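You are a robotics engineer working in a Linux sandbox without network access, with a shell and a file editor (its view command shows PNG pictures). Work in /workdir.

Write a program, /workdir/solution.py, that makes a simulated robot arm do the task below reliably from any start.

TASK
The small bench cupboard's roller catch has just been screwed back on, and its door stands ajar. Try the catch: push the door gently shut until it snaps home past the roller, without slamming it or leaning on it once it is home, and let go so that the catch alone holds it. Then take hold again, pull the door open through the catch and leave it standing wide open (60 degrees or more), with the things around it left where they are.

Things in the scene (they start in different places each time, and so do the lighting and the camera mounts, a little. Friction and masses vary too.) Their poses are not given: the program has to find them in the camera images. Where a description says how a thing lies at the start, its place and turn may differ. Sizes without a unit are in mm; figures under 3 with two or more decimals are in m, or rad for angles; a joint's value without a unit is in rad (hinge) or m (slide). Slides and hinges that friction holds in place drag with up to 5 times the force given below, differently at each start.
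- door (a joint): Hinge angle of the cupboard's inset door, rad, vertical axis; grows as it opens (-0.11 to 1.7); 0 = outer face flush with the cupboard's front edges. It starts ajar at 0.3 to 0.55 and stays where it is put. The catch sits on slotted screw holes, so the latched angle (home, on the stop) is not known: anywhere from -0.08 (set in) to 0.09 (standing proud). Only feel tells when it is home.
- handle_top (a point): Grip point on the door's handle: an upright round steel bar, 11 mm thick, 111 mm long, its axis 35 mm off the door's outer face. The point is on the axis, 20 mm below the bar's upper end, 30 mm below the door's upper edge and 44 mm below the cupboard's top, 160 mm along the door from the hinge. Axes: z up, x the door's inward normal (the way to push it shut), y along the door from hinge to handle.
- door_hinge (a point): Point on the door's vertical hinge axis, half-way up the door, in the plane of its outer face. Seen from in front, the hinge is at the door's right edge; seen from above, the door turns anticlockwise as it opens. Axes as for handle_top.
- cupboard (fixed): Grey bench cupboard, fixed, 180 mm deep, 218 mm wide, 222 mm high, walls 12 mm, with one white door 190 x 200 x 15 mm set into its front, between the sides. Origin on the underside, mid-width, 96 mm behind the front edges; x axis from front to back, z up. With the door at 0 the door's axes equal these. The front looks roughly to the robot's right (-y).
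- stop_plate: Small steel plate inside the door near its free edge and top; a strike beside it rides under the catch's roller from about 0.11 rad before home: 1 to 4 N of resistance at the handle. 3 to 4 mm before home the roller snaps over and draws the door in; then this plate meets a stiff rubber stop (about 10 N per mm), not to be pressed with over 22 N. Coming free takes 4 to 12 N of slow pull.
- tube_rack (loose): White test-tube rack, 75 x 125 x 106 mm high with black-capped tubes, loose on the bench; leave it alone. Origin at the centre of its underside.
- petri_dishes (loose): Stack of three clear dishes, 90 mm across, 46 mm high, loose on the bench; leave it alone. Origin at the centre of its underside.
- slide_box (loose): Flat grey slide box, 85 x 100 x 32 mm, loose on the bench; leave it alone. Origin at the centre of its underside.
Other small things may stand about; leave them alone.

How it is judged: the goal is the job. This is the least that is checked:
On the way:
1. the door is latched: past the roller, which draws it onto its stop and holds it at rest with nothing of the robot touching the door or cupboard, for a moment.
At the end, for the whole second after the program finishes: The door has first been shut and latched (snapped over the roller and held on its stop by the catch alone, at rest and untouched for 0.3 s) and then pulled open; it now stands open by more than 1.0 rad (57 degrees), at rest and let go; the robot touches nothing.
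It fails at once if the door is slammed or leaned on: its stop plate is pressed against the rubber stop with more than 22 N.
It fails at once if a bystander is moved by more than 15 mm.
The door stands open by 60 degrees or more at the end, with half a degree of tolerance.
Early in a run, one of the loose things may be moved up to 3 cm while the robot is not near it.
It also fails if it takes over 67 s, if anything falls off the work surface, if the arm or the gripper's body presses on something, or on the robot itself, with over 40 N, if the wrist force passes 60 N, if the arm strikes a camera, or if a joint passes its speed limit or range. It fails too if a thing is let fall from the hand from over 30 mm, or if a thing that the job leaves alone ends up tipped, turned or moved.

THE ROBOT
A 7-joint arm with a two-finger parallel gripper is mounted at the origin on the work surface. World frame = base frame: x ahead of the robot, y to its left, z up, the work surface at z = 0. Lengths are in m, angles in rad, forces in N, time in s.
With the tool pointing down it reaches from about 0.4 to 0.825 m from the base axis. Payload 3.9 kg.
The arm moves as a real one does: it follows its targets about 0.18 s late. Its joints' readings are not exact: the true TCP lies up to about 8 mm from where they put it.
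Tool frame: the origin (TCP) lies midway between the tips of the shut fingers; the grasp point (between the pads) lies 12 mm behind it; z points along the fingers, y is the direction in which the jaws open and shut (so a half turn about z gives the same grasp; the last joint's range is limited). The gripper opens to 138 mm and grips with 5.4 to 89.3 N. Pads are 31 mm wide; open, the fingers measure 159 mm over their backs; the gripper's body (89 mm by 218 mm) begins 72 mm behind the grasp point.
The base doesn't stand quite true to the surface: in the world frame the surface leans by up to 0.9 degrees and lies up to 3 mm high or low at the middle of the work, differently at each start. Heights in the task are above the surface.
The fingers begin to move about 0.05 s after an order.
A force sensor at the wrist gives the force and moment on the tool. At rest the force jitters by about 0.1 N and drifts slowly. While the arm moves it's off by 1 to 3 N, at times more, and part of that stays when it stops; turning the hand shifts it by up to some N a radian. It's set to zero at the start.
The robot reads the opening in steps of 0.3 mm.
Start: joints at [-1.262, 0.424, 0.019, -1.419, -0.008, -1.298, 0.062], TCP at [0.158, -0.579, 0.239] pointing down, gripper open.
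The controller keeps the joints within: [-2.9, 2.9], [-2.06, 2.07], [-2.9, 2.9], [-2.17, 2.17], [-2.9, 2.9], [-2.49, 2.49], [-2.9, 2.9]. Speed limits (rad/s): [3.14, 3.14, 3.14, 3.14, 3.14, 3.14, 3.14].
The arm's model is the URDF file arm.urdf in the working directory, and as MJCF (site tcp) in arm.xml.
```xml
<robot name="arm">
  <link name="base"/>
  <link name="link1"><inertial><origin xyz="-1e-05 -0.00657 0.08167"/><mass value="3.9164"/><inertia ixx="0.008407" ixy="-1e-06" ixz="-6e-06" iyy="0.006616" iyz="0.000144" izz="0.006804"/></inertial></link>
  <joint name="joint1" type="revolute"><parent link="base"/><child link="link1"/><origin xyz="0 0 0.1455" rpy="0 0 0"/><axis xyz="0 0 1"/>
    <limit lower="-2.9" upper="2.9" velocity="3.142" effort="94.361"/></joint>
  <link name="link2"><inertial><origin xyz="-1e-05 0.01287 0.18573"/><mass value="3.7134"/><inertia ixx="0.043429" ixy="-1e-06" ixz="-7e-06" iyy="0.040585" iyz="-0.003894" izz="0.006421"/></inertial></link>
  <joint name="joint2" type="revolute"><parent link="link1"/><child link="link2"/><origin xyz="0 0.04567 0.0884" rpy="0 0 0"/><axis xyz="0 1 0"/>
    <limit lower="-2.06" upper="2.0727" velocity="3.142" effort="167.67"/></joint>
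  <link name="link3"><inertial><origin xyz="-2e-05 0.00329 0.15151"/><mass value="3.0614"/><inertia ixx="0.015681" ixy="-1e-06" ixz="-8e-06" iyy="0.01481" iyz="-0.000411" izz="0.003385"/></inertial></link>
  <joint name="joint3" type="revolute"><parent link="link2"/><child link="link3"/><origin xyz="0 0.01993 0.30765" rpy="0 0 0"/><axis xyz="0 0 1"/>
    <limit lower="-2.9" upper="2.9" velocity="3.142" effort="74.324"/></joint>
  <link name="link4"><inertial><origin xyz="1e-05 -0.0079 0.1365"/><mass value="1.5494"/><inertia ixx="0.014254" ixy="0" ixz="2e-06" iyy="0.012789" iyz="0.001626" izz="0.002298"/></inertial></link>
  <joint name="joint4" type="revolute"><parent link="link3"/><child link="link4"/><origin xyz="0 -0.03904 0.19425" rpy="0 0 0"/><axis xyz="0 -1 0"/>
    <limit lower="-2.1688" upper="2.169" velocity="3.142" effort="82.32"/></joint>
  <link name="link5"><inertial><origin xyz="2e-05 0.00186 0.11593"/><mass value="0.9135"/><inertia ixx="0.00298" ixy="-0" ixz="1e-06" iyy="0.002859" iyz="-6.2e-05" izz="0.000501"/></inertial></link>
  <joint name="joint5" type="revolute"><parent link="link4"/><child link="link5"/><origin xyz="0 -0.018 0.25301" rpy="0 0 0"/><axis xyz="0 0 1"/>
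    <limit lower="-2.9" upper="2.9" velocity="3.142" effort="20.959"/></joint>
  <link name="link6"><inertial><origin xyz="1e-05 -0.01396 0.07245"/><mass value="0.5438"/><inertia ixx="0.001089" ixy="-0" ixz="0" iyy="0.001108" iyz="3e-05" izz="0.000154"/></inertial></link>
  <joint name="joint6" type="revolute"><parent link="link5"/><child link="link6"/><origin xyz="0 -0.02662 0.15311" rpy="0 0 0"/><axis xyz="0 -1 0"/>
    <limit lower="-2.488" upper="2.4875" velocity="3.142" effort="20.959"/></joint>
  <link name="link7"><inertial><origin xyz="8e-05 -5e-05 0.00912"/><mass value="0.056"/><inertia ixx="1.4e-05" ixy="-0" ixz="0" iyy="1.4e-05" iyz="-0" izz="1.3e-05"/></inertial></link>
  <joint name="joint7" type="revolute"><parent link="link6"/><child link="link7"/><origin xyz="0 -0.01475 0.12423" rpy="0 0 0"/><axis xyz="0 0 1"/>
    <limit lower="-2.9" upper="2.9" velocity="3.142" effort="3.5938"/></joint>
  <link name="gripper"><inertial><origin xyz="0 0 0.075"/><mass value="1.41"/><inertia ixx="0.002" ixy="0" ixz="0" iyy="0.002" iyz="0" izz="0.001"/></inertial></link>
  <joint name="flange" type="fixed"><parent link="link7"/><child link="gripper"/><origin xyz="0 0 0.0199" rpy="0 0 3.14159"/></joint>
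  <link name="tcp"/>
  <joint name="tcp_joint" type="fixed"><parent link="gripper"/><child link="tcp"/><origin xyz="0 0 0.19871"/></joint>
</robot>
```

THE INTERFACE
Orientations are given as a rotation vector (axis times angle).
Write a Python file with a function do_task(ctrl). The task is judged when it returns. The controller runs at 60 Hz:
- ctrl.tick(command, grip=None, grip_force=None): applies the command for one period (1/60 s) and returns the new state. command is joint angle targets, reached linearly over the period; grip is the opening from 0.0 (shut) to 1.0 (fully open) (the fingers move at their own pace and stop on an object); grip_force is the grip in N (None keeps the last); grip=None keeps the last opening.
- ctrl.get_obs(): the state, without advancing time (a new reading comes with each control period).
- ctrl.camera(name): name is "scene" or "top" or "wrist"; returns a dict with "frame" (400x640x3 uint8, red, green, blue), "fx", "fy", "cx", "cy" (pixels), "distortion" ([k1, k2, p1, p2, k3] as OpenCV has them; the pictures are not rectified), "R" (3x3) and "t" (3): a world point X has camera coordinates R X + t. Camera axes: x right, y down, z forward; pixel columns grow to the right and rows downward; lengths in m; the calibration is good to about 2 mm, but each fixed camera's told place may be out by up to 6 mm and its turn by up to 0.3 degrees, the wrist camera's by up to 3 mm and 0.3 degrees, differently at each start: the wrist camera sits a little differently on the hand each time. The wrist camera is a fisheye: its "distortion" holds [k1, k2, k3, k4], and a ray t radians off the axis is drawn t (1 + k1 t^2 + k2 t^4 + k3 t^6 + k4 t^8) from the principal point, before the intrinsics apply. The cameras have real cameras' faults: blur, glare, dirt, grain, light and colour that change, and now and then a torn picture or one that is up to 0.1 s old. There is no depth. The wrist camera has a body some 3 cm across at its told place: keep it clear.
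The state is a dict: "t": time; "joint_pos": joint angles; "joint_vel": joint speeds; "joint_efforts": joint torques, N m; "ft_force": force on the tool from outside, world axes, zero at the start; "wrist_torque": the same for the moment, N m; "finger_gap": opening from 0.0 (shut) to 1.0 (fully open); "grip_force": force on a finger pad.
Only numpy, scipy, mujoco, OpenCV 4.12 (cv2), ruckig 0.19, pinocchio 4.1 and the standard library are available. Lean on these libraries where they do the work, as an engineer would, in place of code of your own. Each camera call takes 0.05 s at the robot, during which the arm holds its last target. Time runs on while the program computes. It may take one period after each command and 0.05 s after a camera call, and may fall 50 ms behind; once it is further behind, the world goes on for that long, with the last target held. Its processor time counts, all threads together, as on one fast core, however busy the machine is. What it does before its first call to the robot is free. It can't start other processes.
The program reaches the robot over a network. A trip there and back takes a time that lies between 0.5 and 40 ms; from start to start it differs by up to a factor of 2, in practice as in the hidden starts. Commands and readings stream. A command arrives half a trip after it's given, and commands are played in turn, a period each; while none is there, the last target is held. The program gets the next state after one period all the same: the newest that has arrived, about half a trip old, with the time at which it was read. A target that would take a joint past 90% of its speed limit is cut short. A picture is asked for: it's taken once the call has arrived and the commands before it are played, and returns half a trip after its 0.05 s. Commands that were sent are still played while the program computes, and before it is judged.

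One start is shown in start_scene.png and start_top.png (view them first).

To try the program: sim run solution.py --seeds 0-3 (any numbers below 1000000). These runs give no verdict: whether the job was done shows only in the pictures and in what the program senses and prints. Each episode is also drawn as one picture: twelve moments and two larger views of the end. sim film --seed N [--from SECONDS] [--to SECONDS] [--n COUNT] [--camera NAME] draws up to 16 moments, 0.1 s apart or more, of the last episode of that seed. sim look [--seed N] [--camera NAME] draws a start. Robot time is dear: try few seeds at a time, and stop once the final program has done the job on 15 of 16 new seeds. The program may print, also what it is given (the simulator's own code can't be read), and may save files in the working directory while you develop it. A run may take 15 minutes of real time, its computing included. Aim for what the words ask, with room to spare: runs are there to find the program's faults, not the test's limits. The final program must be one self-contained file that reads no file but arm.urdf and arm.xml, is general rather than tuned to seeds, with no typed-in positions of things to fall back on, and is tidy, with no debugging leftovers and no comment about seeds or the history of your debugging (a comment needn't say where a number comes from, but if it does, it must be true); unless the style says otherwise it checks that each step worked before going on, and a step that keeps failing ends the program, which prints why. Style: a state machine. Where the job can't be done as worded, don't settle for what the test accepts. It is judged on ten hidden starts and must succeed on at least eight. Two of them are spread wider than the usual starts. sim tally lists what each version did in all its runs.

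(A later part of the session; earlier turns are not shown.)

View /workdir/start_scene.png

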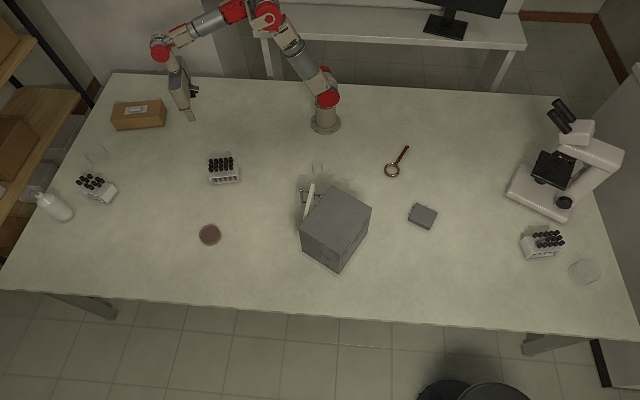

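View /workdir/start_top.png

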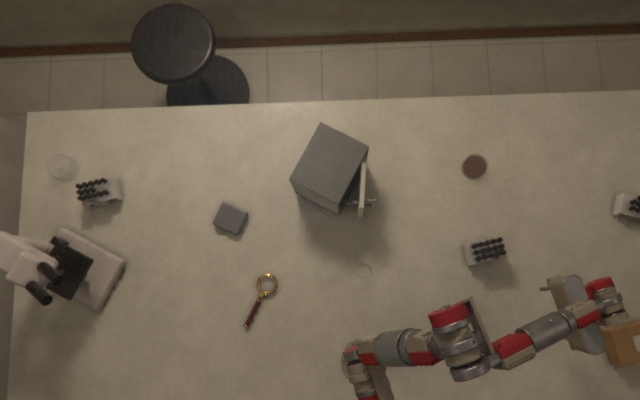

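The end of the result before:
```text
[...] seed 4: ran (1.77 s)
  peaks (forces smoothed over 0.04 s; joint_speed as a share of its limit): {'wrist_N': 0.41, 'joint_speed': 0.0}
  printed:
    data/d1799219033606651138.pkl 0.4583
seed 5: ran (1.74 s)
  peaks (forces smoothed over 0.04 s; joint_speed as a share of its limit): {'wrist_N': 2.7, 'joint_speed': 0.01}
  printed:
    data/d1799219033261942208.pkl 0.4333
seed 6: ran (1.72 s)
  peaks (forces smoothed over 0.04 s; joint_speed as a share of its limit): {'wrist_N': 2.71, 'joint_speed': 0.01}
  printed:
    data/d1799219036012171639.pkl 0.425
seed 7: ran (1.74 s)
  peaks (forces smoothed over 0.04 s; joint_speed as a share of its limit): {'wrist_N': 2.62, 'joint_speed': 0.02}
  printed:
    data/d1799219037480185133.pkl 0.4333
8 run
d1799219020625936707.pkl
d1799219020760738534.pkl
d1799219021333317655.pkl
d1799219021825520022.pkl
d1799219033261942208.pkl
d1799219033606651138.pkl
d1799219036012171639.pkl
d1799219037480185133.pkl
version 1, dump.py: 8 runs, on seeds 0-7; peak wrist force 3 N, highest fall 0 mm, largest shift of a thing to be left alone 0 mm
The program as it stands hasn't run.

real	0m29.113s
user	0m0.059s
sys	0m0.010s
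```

```bash
cd /workdir/data; i=0; for f in 1333317655 1825520022 0760738534 0625936707 3606651138 3261942208 6012171639 7480185133; do mv d*$f.pkl s$i.pkl; i=$((i+1)); done; cd ..; cat > a.py <<'E'
import pickle,numpy as np,cv2,mujoco
np.set_printoptions(precision=4,suppress=True,linewidth=150)
m=mujoco.MjModel.from_xml_path('arm.xml');D=mujoco.MjData(m)
ims=[]
for s in range(8):
    d=pickle.load(open(f'data/s{s}.pkl','rb'))
    D.qpos[:]=d['obs']['joint_pos'];mujoco.mj_kinematics(m,D);p=D.site_xpos[0];R=D.site_xmat[0].reshape(3,3)
    if s<2: print(d['obs'],p,R)
    for n in ('top','scene','wrist'):
        c=d[n][0];Rc=np.array(c['R']);t=np.array(c['t'])
        if s<3:
            print(n,{k:v for k,v in c.items() if k not in('frame','R','t')},-Rc.T@t)
            if n=='wrist': print(R.T@(-Rc.T@t-p),R.T@Rc.T)
    f=lambda n,x,y:cv2.resize(np.mean([c['frame'] for c in d[n]],0).astype(np.uint8)[y:y+160,x:x+200,::-1],None,fx=2,fy=2,interpolation=cv2.INTER_CUBIC)
    ims.append(np.hstack([f('top',220,110),f('scene',240,140)]))
cv2.imwrite('m.png',np.vstack([np.hstack(ims[i:i+2]) for i in (0,2,4,6)]))
E
python a.py
```

View /workdir/m.png

```text
{'t': 0.0, 'joint_pos': array([-1.2583,  0.4333,  0.0262, -1.4276, -0.0034, -1.2947,  0.0615]), 'joint_vel': array([ 0.0006, -0.0363, -0.0075,  0.0276, -0.0095, -0.0086, -0.    ]), 'joint_efforts': array([ -0.858 , -27.9328,  -1.097 ,  12.1762,  -0.9329,  -0.1276,   0.0392]), 'ft_force': array([0., 0., 0.]), 'wrist_torque': array([-0.0032, -0.0021, -0.0049]), 'grip_force': 0.0, 'finger_gap': 1.0009594417793284} [ 0.1649 -0.5744  0.2295] [[ 0.2723 -0.9622  0.0027]
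 [-0.9621 -0.2722  0.0157]
 [-0.0144 -0.0069 -0.9999]]
top {'fx': 502.8888888888889, 'fy': 502.8888888888889, 'cx': 334.5, 'cy': 212.05555555555557, 'distortion': array([-0.0103,  0.    ,  0.    ,  0.    ,  0.    ])} [0.2168 0.0517 1.7801]
scene {'fx': 359.50000000000006, 'fy': 359.11111111111114, 'cx': 327.5388888888889, 'cy': 200.0, 'distortion': array([-0.0546,  0.0641,  0.0003, -0.    , -0.0207])} [1.231  0.1093 1.3938]
wrist {'fx': 180.91111111111113, 'fy': 161.01111111111112, 'cx': 319.7555555555556, 'cy': 202.63888888888889, 'distortion': array([-0.0148, -0.0311,  0.0097, -0.001 ])} [ 0.1609 -0.6517  0.4059]
[ 0.0707  0.0237 -0.1776] [[-0.0003 -0.9711 -0.2389]
 [ 1.     -0.0003 -0.0001]
 [ 0.     -0.2389  0.9711]]
{'t': 0.0, 'joint_pos': array([-1.2672,  0.4338,  0.0261, -1.4205, -0.0053, -1.2941,  0.0649]), 'joint_vel': array([-0.0094, -0.0083, -0.0031,  0.0113, -0.0017,  0.0084,  0.0075]), 'joint_efforts': array([  0.4001, -28.283 ,  -0.773 ,  20.4443,  -0.7998,  -0.0577,   0.0295]), 'ft_force': array([0., 0., 0.]), 'wrist_torque': array([ 0.0048, -0.011 ,  0.0032]), 'grip_force': 0.0, 'finger_gap': 1.0009594417793284} [ 0.1602 -0.5794  0.2321] [[ 0.2609 -0.9654  0.0033]
 [-0.9654 -0.2608  0.0082]
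 [-0.0071 -0.0054 -1.    ]]
top {'fx': 502.8888888888889, 'fy': 502.8888888888889, 'cx': 334.5, 'cy': 212.05555555555557, 'distortion': array([-0.0103,  0.    ,  0.    ,  0.    ,  0.    ])} [0.2212 0.0786 1.8023]
scene {'fx': 359.50000000000006, 'fy': 359.11111111111114, 'cx': 327.5388888888889, 'cy': 200.0, 'distortion': array([-0.0546,  0.0641,  0.0003, -0.    , -0.0207])} [1.2502 0.1006 1.3435]
wrist {'fx': 180.91111111111113, 'fy': 161.01111111111112, 'cx': 319.7555555555556, 'cy': 202.63888888888889, 'distortion': array([-0.0148, -0.0311,  0.0097, -0.001 ])} [ 0.155  -0.6557  0.4104]
[ 0.0711  0.024  -0.179 ] [[-0.0007 -0.9717 -0.2363]
 [ 1.     -0.0007  0.0001]
 [-0.0002 -0.2363  0.9717]]
top {'fx': 502.8888888888889, 'fy': 502.8888888888889, 'cx': 334.5, 'cy': 212.05555555555557, 'distortion': array([-0.0103,  0.    ,  0.    ,  0.    ,  0.    ])} [0.2055 0.0753 1.8026]
scene {'fx': 359.50000000000006, 'fy': 359.11111111111114, 'cx': 327.5388888888889, 'cy': 200.0, 'distortion': array([-0.0546,  0.0641,  0.0003, -0.    , -0.0207])} [1.2463 0.1127 1.3786]
wrist {'fx': 180.91111111111113, 'fy': 161.01111111111112, 'cx': 319.7555555555556, 'cy': 202.63888888888889, 'distortion': array([-0.0148, -0.0311,  0.0097, -0.001 ])} [ 0.1606 -0.652   0.4065]
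[ 0.071   0.0243 -0.1781] [[-0.001  -0.9716 -0.2368]
 [ 1.     -0.0011  0.0002]
 [-0.0004 -0.2368  0.9716]]
```

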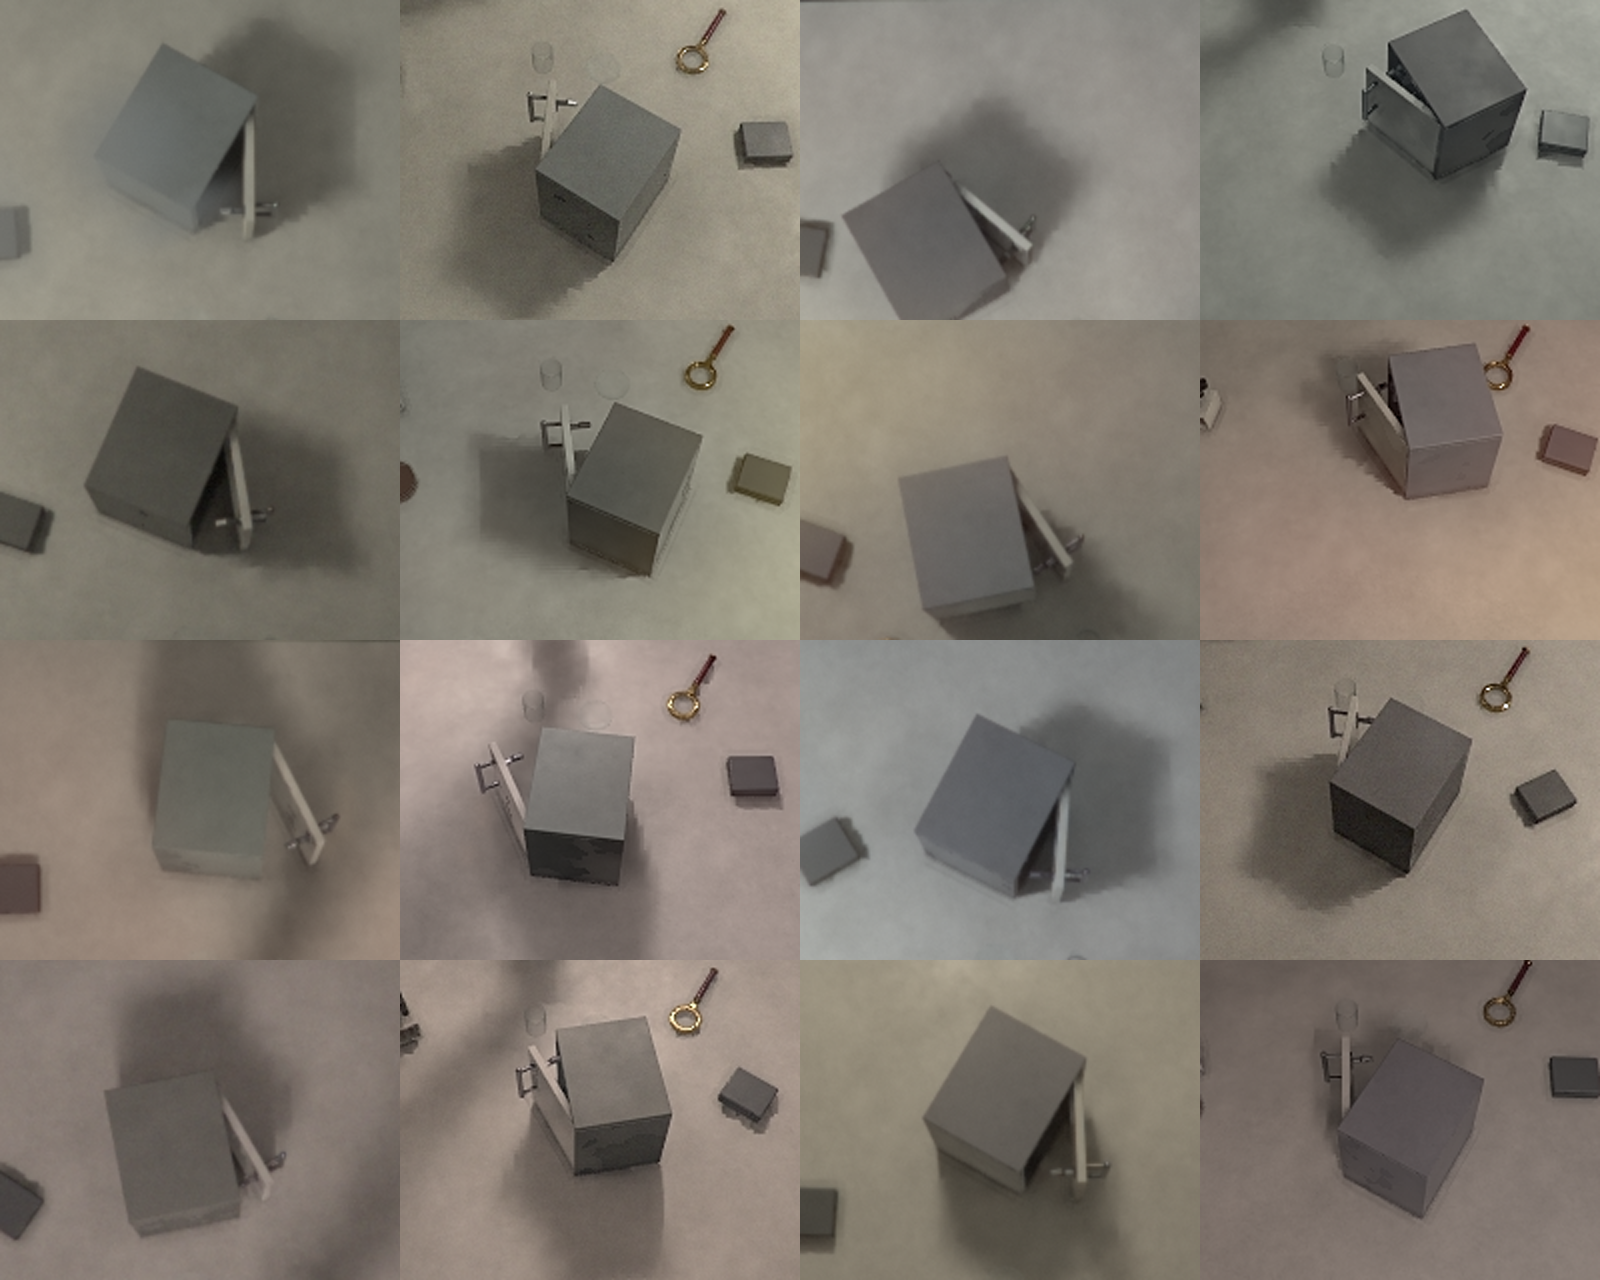

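```bash
cd /workdir; cat > vis.py <<'E'
import cv2
import numpy as np
from scipy.ndimage import map_coordinates

FRONT, BACK, HALF_WIDTH, HEIGHT = -0.096, 0.084, 0.109, 0.222
HINGE = np.array([FRONT, -0.095])
DOOR_WIDTH, DOOR_THICK, DOOR_TOP = 0.190, 0.015, 0.208
HANDLE = np.array([-0.035, 0.160])

def rot2(a):
    c, s = np.cos(a), np.sin(a)
    return np.array([[c, -s], [s, c]])

class View:
    def __init__(self, shots, fisheye=False):
        c = shots[-1]
        self.fisheye = fisheye
        self.R, self.t = np.array(c["R"]), np.array(c["t"])
        self.K = np.array([[c["fx"], 0, c["cx"]], [0, c["fy"], c["cy"]], [0, 0, 1]])
        self.dist = np.array(c["distortion"], float)
        self.centre = -self.R.T @ self.t
        self.frame = np.median([s["frame"] for s in shots], axis=0).astype(np.float32)
        self.image = cv2.GaussianBlur(np.log(self.frame + 10), (0, 0), 0.7)

    def project(self, points):
        cam = (points.reshape(-1, 3) @ self.R.T + self.t)[:, None]
        model = cv2.fisheye if self.fisheye else cv2
        px = model.projectPoints(cam, np.zeros(3), np.zeros(3), self.K, self.dist)[0]
        return px.reshape(points.shape[:-1] + (2,))

    def sample(self, px):
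        px = px.astype(np.float32)
        return cv2.remap(self.image, px, None, cv2.INTER_LINEAR, borderMode=cv2.BORDER_REPLICATE)

def find_top(views):
    step, n = 0.004, 220
    mid = np.array([0.6, 0.0])
    g = (np.arange(n) - (n - 1) / 2) * step
    grid = np.stack(np.meshgrid(g, g), -1)
    pts = np.dstack([grid + mid, np.full((n, n), HEIGHT)])
    plans = [v.sample(v.project(pts)) for v in views]
    nx, ny = round((BACK - FRONT) / step / 2), round(HALF_WIDTH / step)
    best = (-1,)
    for yaw in np.radians(np.arange(20, 161, 2.5)):
        m = cv2.getRotationMatrix2D(((n - 1) / 2,) * 2, np.degrees(yaw), 1)
        total = 0
        for plan in plans:
            im = cv2.warpAffine(plan, m, (n, n), borderMode=cv2.BORDER_REPLICATE)
            gx = np.linalg.norm(cv2.Sobel(im, -1, 1, 0, scale=1/8), axis=2)
            gy = np.linalg.norm(cv2.Sobel(im, -1, 0, 1, scale=1/8), axis=2)
            ex = cv2.blur(np.clip((gx - gy) / (gx + 0.04), 0, 1), (1, 2 * ny - 3))
            ey = cv2.blur(np.clip((gy - gx) / (gy + 0.04), 0, 1), (2 * nx - 3, 1))
            sides = [np.roll(ex, nx, 1), np.roll(ex, -nx, 1), np.roll(ey, ny, 0), np.roll(ey, -ny, 0)]
            score = np.mean(np.sqrt(np.maximum(sides, 0)), axis=0) ** 2
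            total = total + cv2.dilate(score, np.ones((5, 5))) + 0.2*score
        i, j = np.unravel_index(np.argmax(total), total.shape)
        if total[i, j] > best[0]:
            best = (total[i, j], mid + rot2(yaw) @ (grid[i, j] - [(FRONT + BACK) / 2, 0]), yaw)
    return best
E
cat > t1.py <<'E'
import pickle,time
from vis import *
ims=[]
for s in range(8):
    d=pickle.load(open(f'data/s{s}.pkl','rb'))
    t=time.time();V=[View(d[n]) for n in ('top','scene')]
    sc,p,yaw=find_top(V);print(s,sc,p,np.degrees(yaw),time.time()-t)
    row=[]
    for v in V:
        c=np.array([[FRONT,-HALF_WIDTH],[FRONT,HALF_WIDTH],[BACK,HALF_WIDTH],[BACK,-HALF_WIDTH]])@rot2(yaw).T+p
        px=v.project(np.c_[c,[HEIGHT]*4]);o=(px.mean(0)-[66,53]).astype(int)
        im=cv2.resize(v.frame[o[1]:o[1]+107,o[0]:o[0]+133,::-1],None,fx=3,fy=3,interpolation=cv2.INTER_CUBIC).clip(0,255).astype(np.uint8)
        cv2.polylines(im,[((px-o+.5)*3).astype(np.int32)],True,(0,0,255));row.append(im)
    ims.append(np.hstack(row))
cv2.imwrite('m.png',np.vstack([np.hstack(ims[i:i+2]) for i in (0,2,4,6)]))
E
python t1.py
```

View /workdir/m.png

```text
0 1.3942192 [0.63069873 0.15317176] 59.99999999999999 0.8949251174926758
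1 1.60905 [0.44333975 0.25134352] 119.99999999999999 0.7742888927459717
2 1.6752112 [0.63986778 0.18555474] 70.0 0.7917487621307373
3 1.6076047 [0.47232701 0.19703707] 102.5 0.7038314342498779
4 1.3024008 [0.60014812 0.11643014] 85.0 0.7256836891174316
5 1.6114364 [0.57698802 0.12471748] 62.50000000000001 0.7192754745483398
6 1.4757569 [0.54606482 0.16012182] 102.5 0.7603583335876465
7 1.4359108 [0.62724441 0.13463188] 62.50000000000001 0.8191354274749756
```

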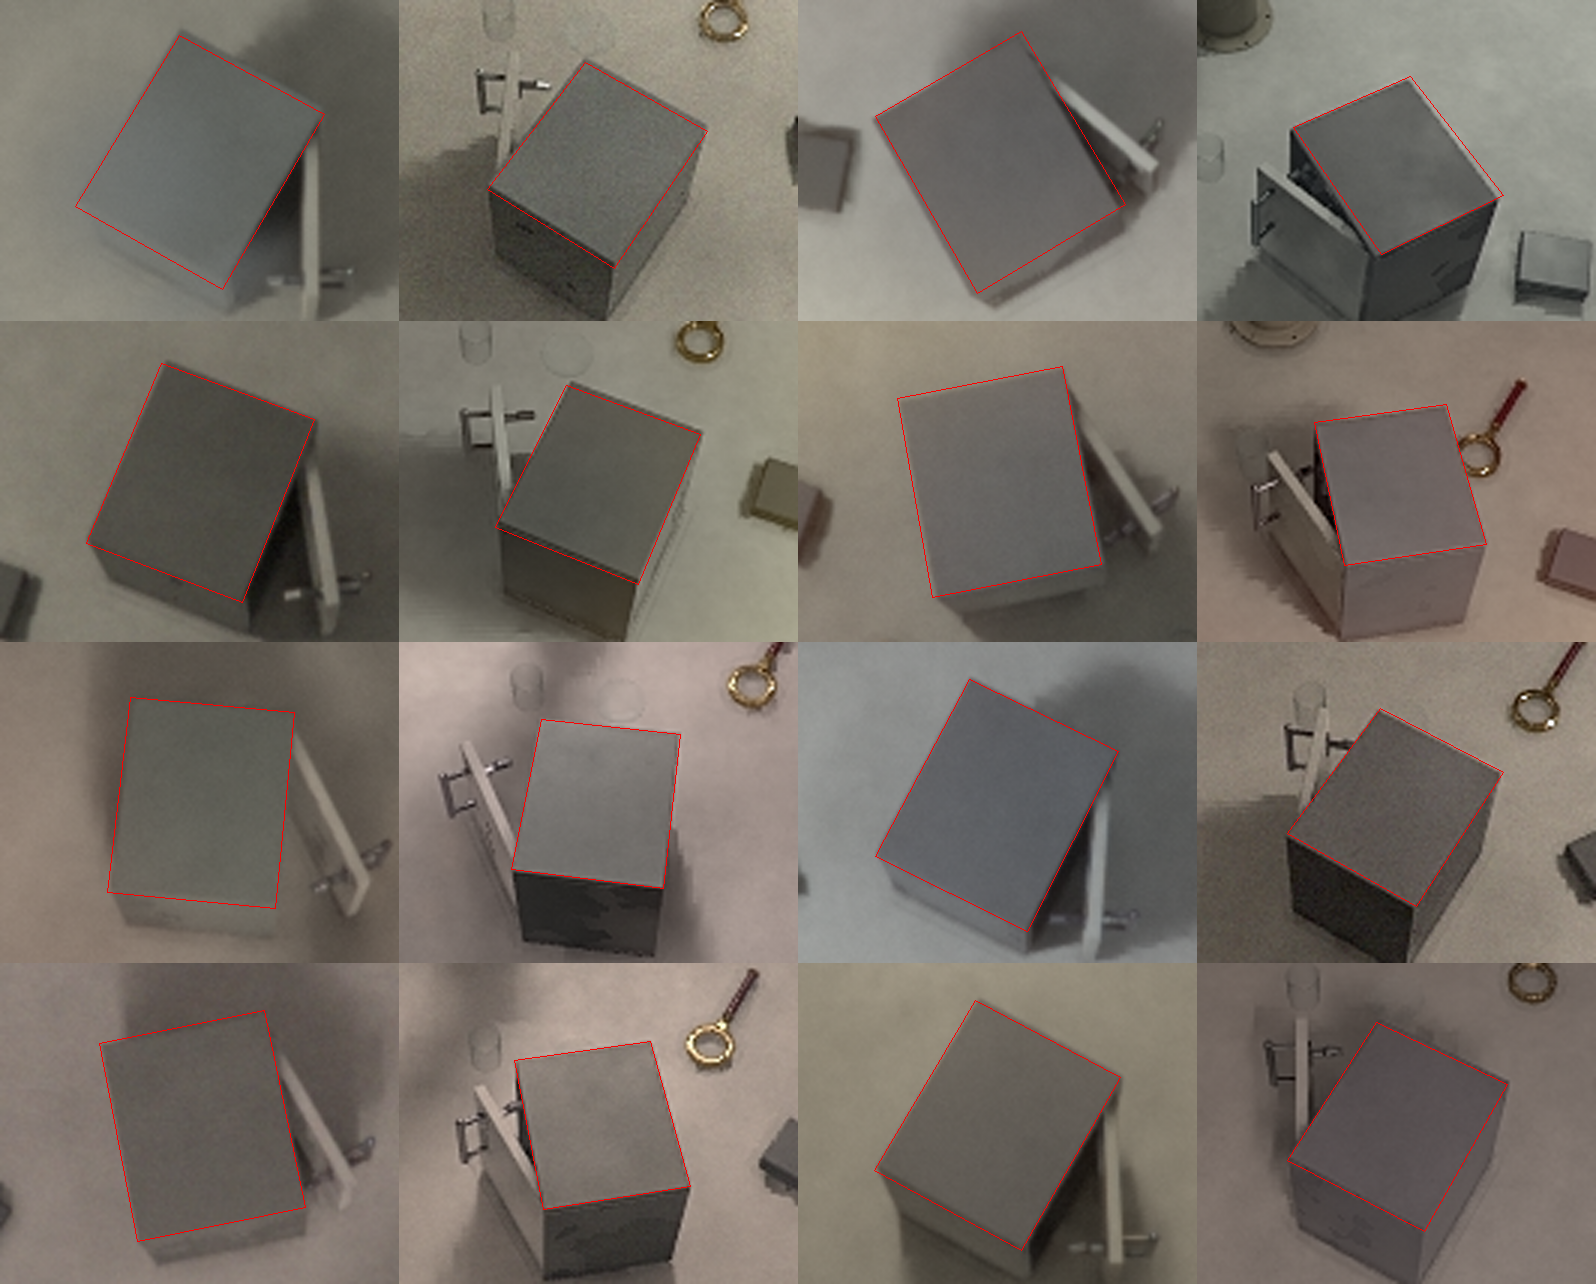

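```bash
cd /workdir; cat >> vis.py <<'E'

from scipy.optimize import least_squares
# pose: hinge x, y, z offset, yaw, door angle
def body_points(pose, pts):
    pts=np.asarray(pts,float)
    return np.concatenate([(pts[..., :2]-HINGE) @ rot2(pose[3]).T + pose[:2], pts[..., 2:] + pose[2]], -1)
def door_points(pose, pts):
    pts=np.asarray(pts,float)
    return np.concatenate([pts[..., :2] @ rot2(pose[3]+pose[4]).T + pose[:2], pts[..., 2:] + pose[2]], -1)
def seg(a,b,n=16): 
    return np.linspace(a,b,n+2)[1:-1]
C=[(FRONT,-HALF_WIDTH,HEIGHT),(FRONT,HALF_WIDTH,HEIGHT),(BACK,HALF_WIDTH,HEIGHT),(BACK,-HALF_WIDTH,HEIGHT)]
TOP=np.array([seg(C[i],C[(i+1)%4]) for i in range(4)])
DOOR=np.array([seg((x,0.06,DOOR_TOP),(x,DOOR_WIDTH,DOOR_TOP)) for x in (0,DOOR_THICK)])
def model(pose,door=True):
    return np.concatenate([body_points(pose,TOP),door_points(pose,DOOR)]) if door else body_points(pose,TOP)
def door_scores(v,pose,angles):
    strip=np.array([seg((x,0.07,DOOR_TOP),(x,DOOR_WIDTH,DOOR_TOP)) for x in (-0.006,DOOR_THICK/2,DOOR_THICK+0.006)])
    pts=np.array([door_points(np.r_[pose[:4],a],strip) for a in angles])
    val=v.sample(v.project(pts).reshape(len(angles),-1,2)).mean(-1).reshape(len(angles),3,-1)
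    a,b=np.clip(val[:,1]-val[:,0],-.25,.25).mean(1),np.clip(val[:,1]-val[:,2],-.25,.25).mean(1)
    return np.minimum(a,b)+0.25*(a+b)
def refine(v,pose,door,reaches=(4,2,1.5)):
    free=[0,1,3,4] if door else [0,1,3]
    pose=pose.copy()
    for reach in reaches:
        px=v.project(model(pose,door));tan=np.gradient(px,axis=1);nor=tan[...,::-1]*[1,-1];nor/=np.linalg.norm(nor,axis=-1,keepdims=True)
        px=px.reshape(-1,2);nor=nor.reshape(-1,2)
        o=np.arange(-reach,reach+.01,.25);line=px[:,None]+o[:,None]*nor[:,None]
        g=np.linalg.norm(v.sample(line+.5*nor[:,None])-v.sample(line-.5*nor[:,None]),axis=-1)
        k=g.argmax(1);w=g.max(1);w=w/(w+.04)*((k>0)&(k<len(o)-1));hit=line[np.arange(len(k)),k]
        def res(x):
            p=pose.copy();p[free]=x
            return w*((v.project(model(p,door)).reshape(-1,2)-hit)*nor).sum(1)
        pose[free]=least_squares(res,pose[free],loss='cauchy',f_scale=.4,max_nfev=10).x
    return pose
def locate(V,log=print):
    sc,p,yaw=find_top(V)
    pose=np.r_[p+rot2(yaw)@HINGE,0,yaw,0]
    P=[refine(v,pose,False) for v in V]
    ang=np.arange(0.15,0.75,0.01)
    S=[door_scores(v,q,ang) for v,q in zip(V,P)]
    pose=np.mean(P,0);pose[4]=ang[np.argmax(sum(S))]
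    log(np.round(P,4),[(round(ang[np.argmax(s)],2),round(s.max(),2)) for s in S])
    return pose
E
cat > t1.py <<'E'
import pickle,time
from vis import *
for s in range(8):
    d=pickle.load(open(f'data/s{s}.pkl','rb'))
    t=time.time();V=[View(d[n]) for n in ('top','scene')]
    print(locate(V),time.time()-t)
E
python t1.py
cat > mot.py <<'E'
import mujoco
from scipy.spatial.transform import Rotation
DT=1/60
class Arm:
    def __init__(s,ctrl):
        s.ctrl=ctrl;s.m=mujoco.MjModel.from_xml_path('arm.xml');s.d=mujoco.MjData(s.m)
        s.obs=ctrl.get_obs();s.q=np.array(s.obs['joint_pos']);s.log=[]
        s.p,R=s.fk(s.q);s.yaw=np.arctan2(R[1,0],R[0,0]);s.tag=''
    def fk(s,q):
        s.d.qpos[:]=q;mujoco.mj_kinematics(s.m,s.d)
        return s.d.site_xpos[0].copy(),s.d.site_xmat[0].reshape(3,3).copy()
    def ik(s,p,yaw,q):
        c,n=np.cos(yaw),np.sin(yaw);Rg=np.array([[c,n,0],[n,-c,0],[0,0,-1]]);q=q.copy();J=np.zeros((6,7))
        for _ in range(3):
            pp,R=s.fk(q);mujoco.mj_comPos(s.m,s.d);mujoco.mj_jacSite(s.m,s.d,J[:3],J[3:],0)
            e=np.r_[p-pp,cv2.Rodrigues(Rg@R.T)[0].ravel()]
            Jr=J.copy();Jr[:,2]=0
            q+=Jr.T@np.linalg.solve(Jr@Jr.T+1e-5*np.eye(6),e)
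        return q
    def step(s,p,yaw,grip=None,force=None):
        s.p,s.yaw=np.array(p),yaw;s.q=s.ik(s.p,yaw,s.q);s.obs=s.ctrl.tick(s.q,grip,force)
        s.tcp,s.R=s.fk(s.obs['joint_pos'])
        s.log.append(dict(s.obs,cmd=s.p.copy(),yaw=yaw,tcp=s.tcp,R=s.R,q=s.q,tag=s.tag))
    def move(s,p,yaw,T,grip=None):
        p0,y0=s.p.copy(),s.yaw;n=int(T/DT)
        for i in range(1,n+1):
            u=i/n;u=u**3*(10-15*u+6*u*u);s.step(p0+u*(np.array(p)-p0),y0+u*(yaw-y0),grip)
    def wait(s,T,grip=None,force=None):
        for _ in range(int(T/DT)): s.step(s.p,s.yaw,grip,force)
E
cat > body.py <<'E'
import pickle
def do_task(ctrl):
    a=Arm(ctrl)
    d={n:[ctrl.camera(n) for _ in range(3)] for n in('top','scene')}
    pose=locate([View(d[n]) for n in ('top','scene')]);print(pose);d['pose']=pose
    h=door_points(pose,[*HANDLE,0.178]);yaw=pose[3]+pose[4]-np.pi
    a.move(a.p+[0,0,.06],a.yaw,.8)
    d['w']=[]
    first=True
    for loc,y in [((0.06,0.12,0.28),yaw),((0.0,0.16,0.25),yaw),((-0.035,0.16,0.24),yaw),((-0.035,0.16,0.25),yaw+np.pi/2)]:
        a.move(door_points(pose,loc),y,3 if first else 1.3,0.4);first=False
        a.wait(.6)
        d['w'].append(([ctrl.camera('wrist') for _ in range(3)],a.obs))
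        print(a.p,a.tcp-a.p,a.obs['ft_force'])
    d['log']=a.log
    pickle.dump(d,open('data/w%d.pkl'%(pose[0]*1000),'wb'))
E
cat vis.py mot.py body.py > probe.py; sim run probe.py --seeds 0-3
```

```text
[[0.6737 0.0207 0.     1.0502 0.    ]
 [0.6577 0.0215 0.     1.0512 0.    ]] [(np.float64(0.49), np.float32(0.38)), (np.float64(0.49), np.float32(0.17))]
[0.66567927 0.02110039 0.         1.05072502 0.49      ] 0.9131321907043457
[[0.5688 0.2182 0.     2.0806 0.    ]
 [0.5775 0.2081 0.     2.0804 0.    ]] [(np.float64(0.31), np.float32(0.38)), (np.float64(0.3), np.float32(0.32))]
[0.57315347 0.21315633 0.         2.08048307 0.32      ] 0.9092245101928711
[[0.6958 0.0587 0.     1.1986 0.    ]
 [0.6862 0.0637 0.     1.1937 0.    ]] [(np.float64(0.51), np.float32(0.38)), (np.float64(0.53), np.float32(0.25))]
[0.6909685  0.06120322 0.         1.19616124 0.53      ] 0.8588037490844727
[[0.5853 0.1221 0.     1.8009 0.    ]
 [0.5887 0.1256 0.     1.8007 0.    ]] [(np.float64(0.36), np.float32(0.34)), (np.float64(0.35), np.float32(0.38))]
[0.58695762 0.12387664 0.         1.80080623 0.36      ] 0.8474440574645996
[[0.6842 0.0074 0.     1.4696 0.    ]
 [0.6868 0.0126 0.     1.4848 0.    ]] [(np.float64(0.54), np.float32(0.38)), (np.float64(0.53), np.float32(0.33))]
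[0.68553099 0.01000955 0.         1.47722536 0.54      ] 0.9462313652038574
[[ 0.6158 -0.0042  0.      1.0815  0.    ]
 [ 0.6205 -0.0066  0.      1.0964  0.    ]] [(np.float64(0.38), np.float32(0.38)), (np.float64(0.38), np.float32(0.24))]
[ 0.61813507 -0.00542051  0.          1.08898141  0.38      ] 0.8410241603851318
[[0.6538 0.0834 0.     1.7819 0.    ]
 [0.6601 0.0878 0.     1.7877 0.    ]] [(np.float64(0.32), np.float32(0.36)), (np.float64(0.3), np.float32(0.29))]
[0.65699142 0.08559497 0.         1.78478681 0.31      ] 0.7343835830688477
[[0.6691 0.002  0.     1.082  0.    ]
 [0.6609 0.0084 0.     1.067  0.    ]] [(np.float64(0.52), np.float32(0.37)), (np.float64(0.56), np.float32(0.37))]
[0.66501764 0.00517521 0.         1.07448069 0.56      ] 0.8755214214324951
seed 0: ran (12.99 s, 0.44 s of it while the program computed)
  peaks (forces smoothed over 0.04 s; joint_speed as a share of its limit): {'wrist_N': 3.08, 'joint_speed': 0.69}
  printed:
    [[0.6737 0.0207 0.     1.0502 0.    ]
     [0.6577 0.0215 0.     1.0512 0.    ]] [(np.float64(0.49), np.float32(0.38)), (np.float64(0.49), np.float32(0.17))]
    [0.66567927 0.02110039 0.         1.05072502 0.49      ]
    [0.54753753 0.08468127 0.28      ] [ 4.46326362e-06 -1.96236437e-04 -2.17248933e-05] [ 2.23561863 -0.74015637 -1.42107095]
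    [0.50575161 0.02591107 0.25      ] [5.71582859e-06 4.71985200e-05 4.33956915e-06] [ 2.35045253 -0.28186446 -1.56467065]
    [ 0.50469927 -0.00907311  0.24      ] [2.21530324e-06 9.45754274e-05 3.33720311e-05] [ 2.33232572 -0.68000055 -1.26818497]
    [ 0.50469927 -0.00907311  0.25      ] [-2.64593466e-04 -5.17995942e-06 -6.98388075e-04] [-8.9930177  -3.87649124 -1.98668136]
seed 1: ran (13.01 s, 0.47 s of it while the program computed)
  peaks (forces smoothed over 0.04 s; joint_speed as a share of its limit): {'wrist_N': 2.06, 'joint_speed': 0.7}
  printed:
    [[0.5688 0.2182 0.     2.0806 0.    ]
     [0.5775 0.2081 0.     2.0804 0.    ]] [(np.float64(0.31), np.float32(0.38)), (np.float64(0.3), np.float32(0.32))]
    [0.57315347 0.21315633 0.         2.08048307 0.32      ]
    [0.44787745 0.16513636 0.28      ] [-6.36759433e-05  3.13976229e-04 -3.44371581e-05] [ 1.73954121  2.73425669 -0.1319298 ]
    [0.46513637 0.09512115 0.25      ] [-6.47249369e-04  2.59524126e-03  9.63949807e-05] [ 1.72914327  2.43034545 -0.09765853]
    [0.49095657 0.0714924  0.24      ] [-2.49211907e-05  8.44365500e-05  7.66737795e-06] [ 1.66758375  2.8703204  -0.2858846 ]
    [0.49095657 0.0714924  0.25      ] [ 0.00010878 -0.00011043 -0.00031947] [-1.05796277  9.37626707 -0.51576212]
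seed 2: ran (12.92 s, 0.44 s of it while the program computed)
  peaks (forces smoothed over 0.04 s; joint_speed as a share of its limit): {'wrist_N': 2.95, 'joint_speed': 0.69}
  printed:
    [[0.6958 0.0587 0.     1.1986 0.    ]
     [0.6862 0.0637 0.     1.1937 0.    ]] [(np.float64(0.51), np.float32(0.38)), (np.float64(0.53), np.float32(0.25))]
    [0.6909685  0.06120322 0.         1.19616124 0.53      ]
    [0.56312945 0.10191165 0.28      ] [-1.69255649e-05 -6.71194786e-05 -8.48592020e-06] [-0.3468738 -0.9257744 -1.155584 ]
    [0.53289568 0.03644472 0.25      ] [ 6.02388878e-06 -3.73134122e-04  2.17284804e-05] [-0.52774718 -0.7932473  -0.95492743]
    [0.5383116  0.00186629 0.24      ] [-4.03573758e-06  2.90148723e-04 -1.15733043e-05] [-0.37884469 -0.89686482 -1.22085443]
    [0.5383116  0.00186629 0.25      ] [-0.00028171  0.00014448 -0.000798  ] [-1.22942417  2.09955572 -0.83335661]
seed 3: ran (12.98 s, 0.42 s of it while the program computed)
  peaks (forces smoothed over 0.04 s; joint_speed as a share of its limit): {'wrist_N': 3.33, 'joint_speed': 0.7}
  printed:
    [[0.5853 0.1221 0.     1.8009 0.    ]
     [0.5887 0.1256 0.     1.8007 0.    ]] [(np.float64(0.36), np.float32(0.34)), (np.float64(0.35), np.float32(0.38))]
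    [0.58695762 0.12387664 0.         1.80080623 0.36      ]
    [0.45386325 0.10696844 0.28      ] [-1.95933309e-05 -4.43661102e-05 -2.23967481e-05] [-0.11847635  0.02564841 -2.15130443]
    [0.454008   0.03485756 0.25      ] [0.00017544 0.00300585 0.00022527] [ 0.46686409 -0.58957441 -1.86161083]
    [0.47348092 0.00577483 0.24      ] [-2.42072530e-06 -5.37569428e-04  3.56545002e-06] [-0.38559671  0.16812641 -2.30444355]
    [0.47348092 0.00577483 0.25      ] [ 3.17092702e-05 -2.26610609e-04 -2.80765157e-04] [-2.3747834  -0.79188746 -2.61928766]
seed 0 drawn, picture: /workdir/pics/film_12_0.png
seed 1 drawn, picture: /workdir/pics/film_12_1.png
seed 2 drawn, picture: /workdir/pics/film_12_2.png
seed 3 drawn, picture: /workdir/pics/film_12_3.png
4 run
```

```bash
cd /workdir; cat > t2.py <<'E'
import pickle,glob
from vis import *
rows=[]
for f in sorted(glob.glob('data/w*.pkl')):
    d=pickle.load(open(f,'rb'));row=[]
    for sh,o in d['w']:
        v=View(sh,True);im=v.frame[:280,120:520,::-1].astype(np.uint8).copy()
        for p in np.r_[v.project(model(d['pose'])).reshape(-1,2),v.project(door_points(d['pose'],seg((*HANDLE,.087),(*HANDLE,.198),4)))]: im[int(np.clip(p[1]+.5,0,279)),int(np.clip(p[0]-119.5,0,399))]=(0,0,255)
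        row.append(im)
    rows.append(np.hstack(row))
cv2.imwrite('m.png',np.vstack(rows))
E
python t2.py; python -c "import matplotlib; print(1)"
```

View /workdir/m.png

View /workdir/pics/film_12_1.png

```text
Traceback (most recent call last):
  File "<string>", line 1, in <module>
    import matplotlib; print(1)
    ^^^^^^^^^^^^^^^^^
ModuleNotFoundError: No module named 'matplotlib'
```

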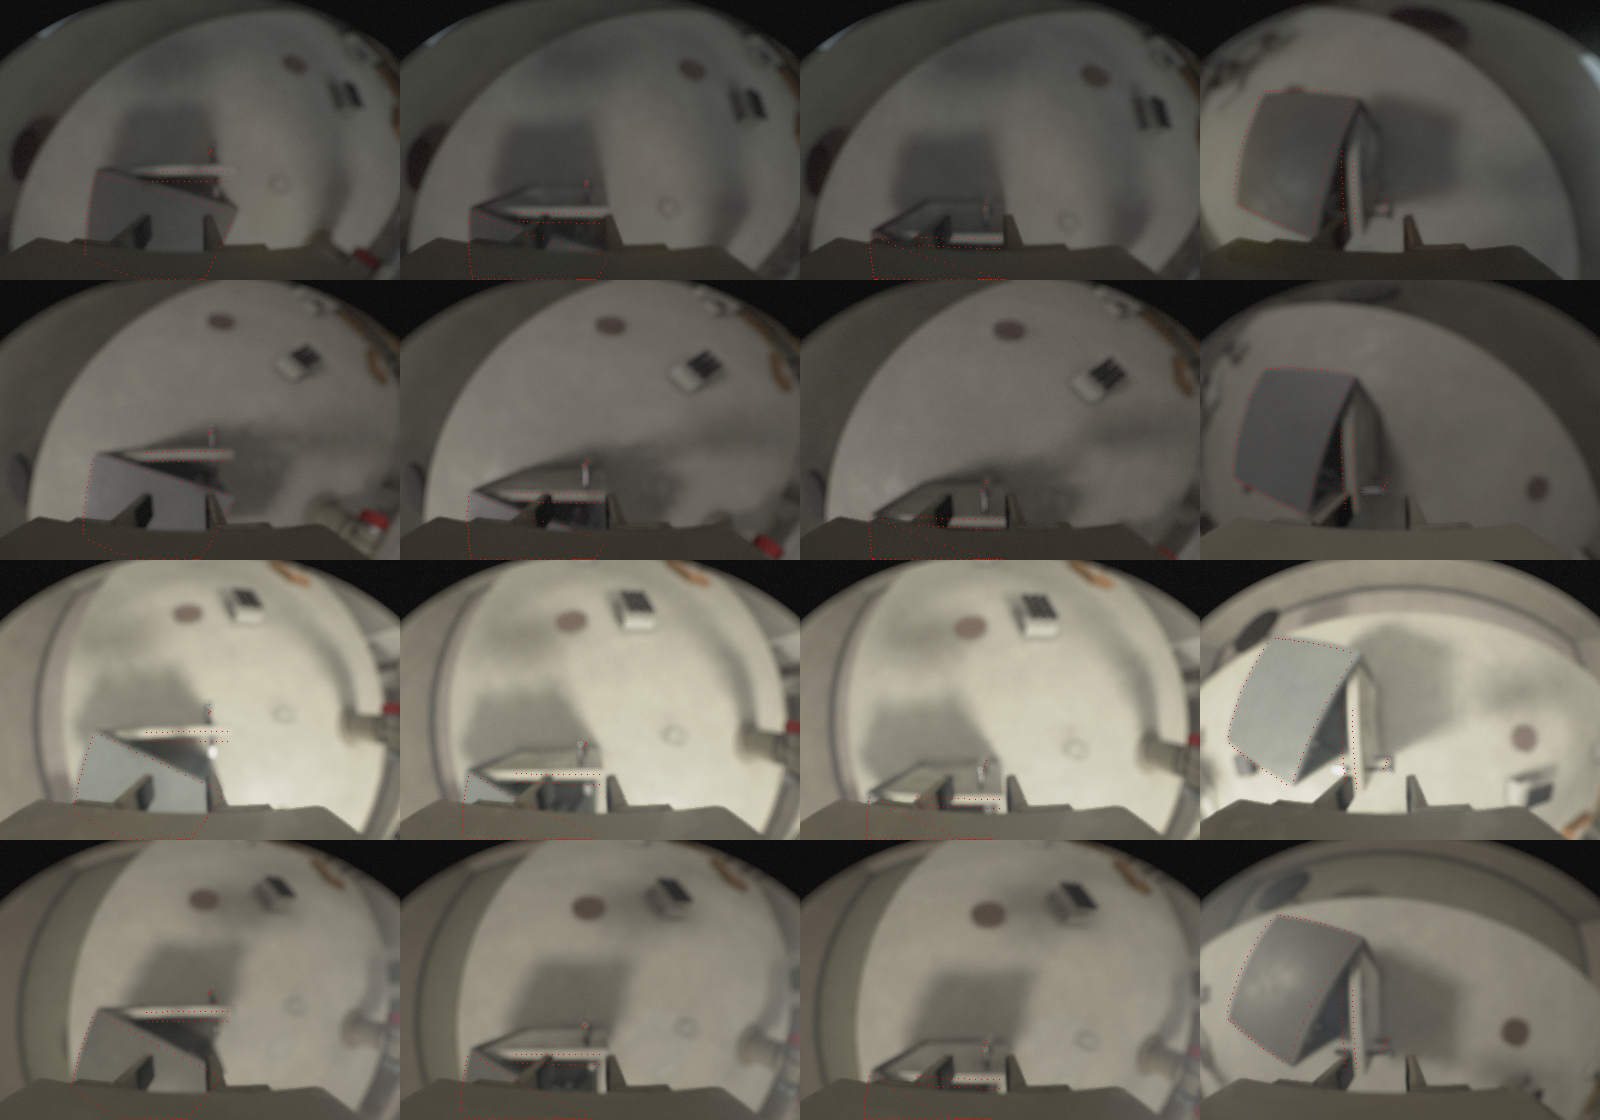

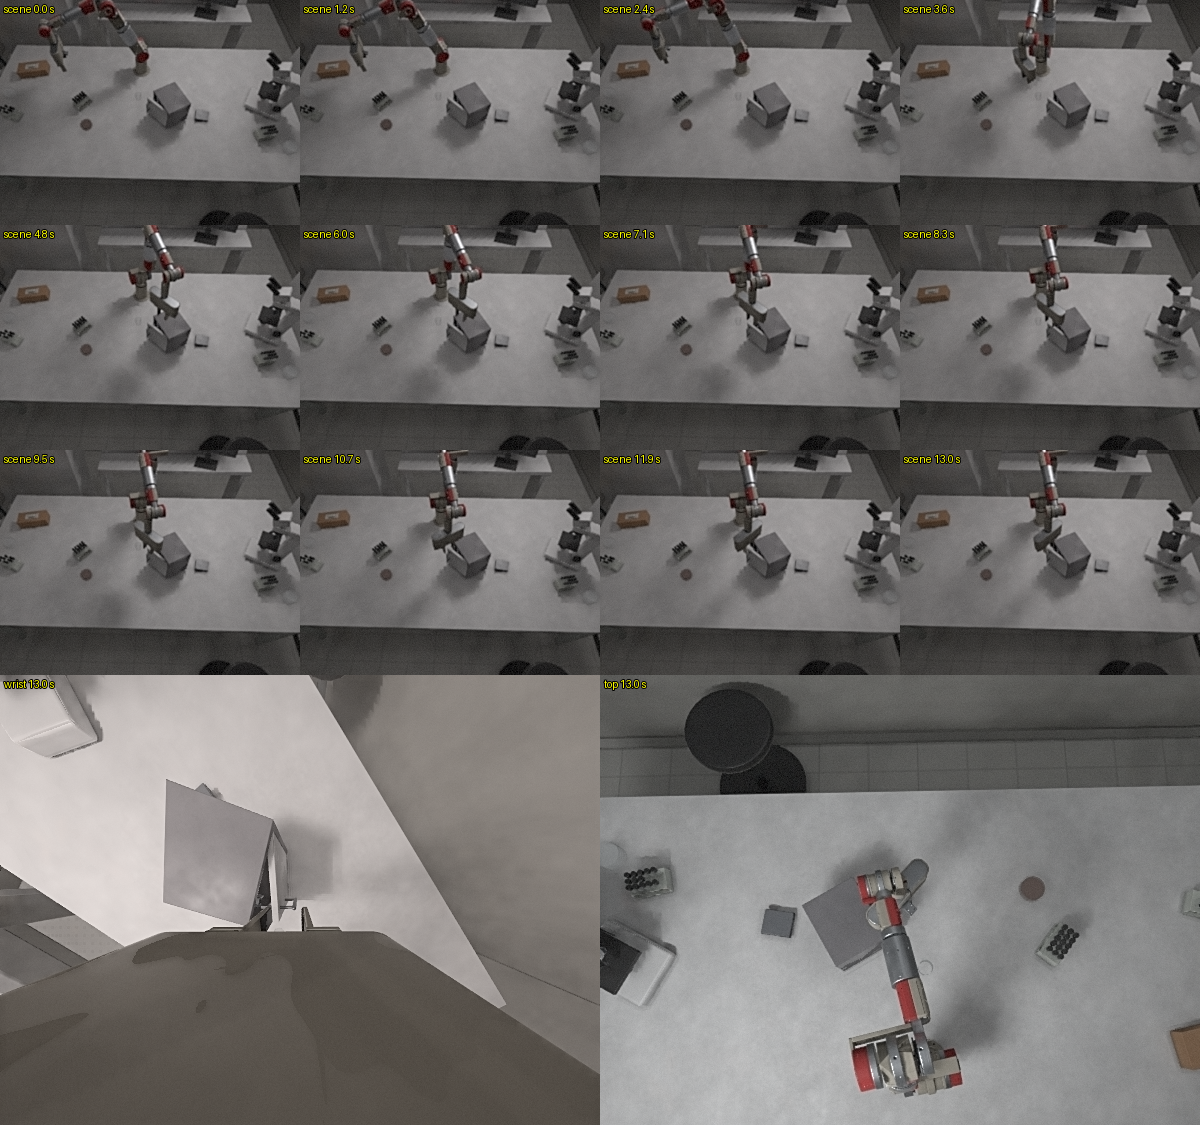

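```bash
cd /workdir; cat > plot.py <<'E'
import cv2,numpy as np
COL=[(0,0,220),(0,150,0),(220,0,0),(0,0,0),(200,0,200)]
def panel(x,ys,title,W=800,H=260):
    im=np.full((H,W,3),255,np.uint8);x=np.array(x);ys=np.array(ys,float).reshape(len(x),-1)
    lo,hi=ys.min(),ys.max()+1e-6;X=lambda v:40+(v-x.min())/(np.ptp(x)+1e-9)*(W-50);Y=lambda v:H-20-(v-lo)/(hi-lo)*(H-40)
    def ticks(a,b):
        s=10**np.floor(np.log10((b-a)/2));s*=[1,2,5][int((b-a)/s>9)+int((b-a)/s>17)];return np.arange(np.ceil(a/s)*s,b,s)
    for v in ticks(lo,hi): cv2.line(im,(40,int(Y(v))),(W,int(Y(v))),(225,)*3);cv2.putText(im,'%g'%round(v,4),(0,int(Y(v))+4),0,.4,0)
    for v in ticks(x.min(),x.max()): cv2.line(im,(int(X(v)),0),(int(X(v)),H-20),(225,)*3);cv2.putText(im,'%g'%round(v,4),(int(X(v))-8,H-5),0,.4,0)
    for k in range(ys.shape[1]): cv2.polylines(im,[np.c_[X(x),Y(ys[:,k])].astype(np.int32)],False,COL[k%5],1,cv2.LINE_AA)
    cv2.putText(im,title,(50,14),0,.5,0);return im
E
cat > t3.py <<'E'
import pickle,glob
from plot import *
from vis import *
rows=[]
for f in sorted(glob.glob('data/w*.pkl')):
    d=pickle.load(open(f,'rb'));L=d['log'];g=lambda k:np.array([l[k] for l in L]);t=g('t');F=g('ft_force');R=g('R')
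    A=np.concatenate([np.tile(np.eye(3),(len(t),1,1)),R[:,:,:2]],2).reshape(-1,5);b=np.linalg.lstsq(A,F.ravel())[0];print(b)
    rows.append(np.hstack([panel(t,F,'F',530),panel(t,F-(A@b).reshape(-1,3),'F res',530),panel(t,np.clip((g('tcp')-g('cmd'))*1e3,-15,15),'err',530)]))
    v=View(d['w'][3][0],True);p=refine(v,d['pose'],True,(8,5,3,2));print(d['pose'],p-d['pose'])
cv2.imwrite('m.png',np.vstack(rows))
E
python t3.py
```

View /workdir/m.png

```text
[-3.22814392  4.6702736  -0.32687121  5.09935467 -1.97669436]
[0.57315347 0.21315633 0.         2.08048307 0.32      ] [ 0.00063223 -0.00946502  0.          0.01463805 -0.02317969]
[-0.9552677  -1.63626711 -2.28659108 -0.73337377 -1.56731973]
[0.58695762 0.12387664 0.         1.80080623 0.36      ] [ 0.00122541 -0.00298197  0.          0.01642821 -0.04598972]
[-1.31280276 -7.97135762 -1.4743363  -7.48583396 -3.41832204]
[0.66567927 0.02110039 0.         1.05072502 0.49      ] [ 0.00140616 -0.00602288  0.          0.00663419  0.015318  ]
[-2.30206971  0.11609423 -1.09664792  1.29814979 -1.44894966]
[0.6909685  0.06120322 0.         1.19616124 0.53      ] [-0.0039721  -0.01068838  0.          0.00219867 -0.00178582]
```

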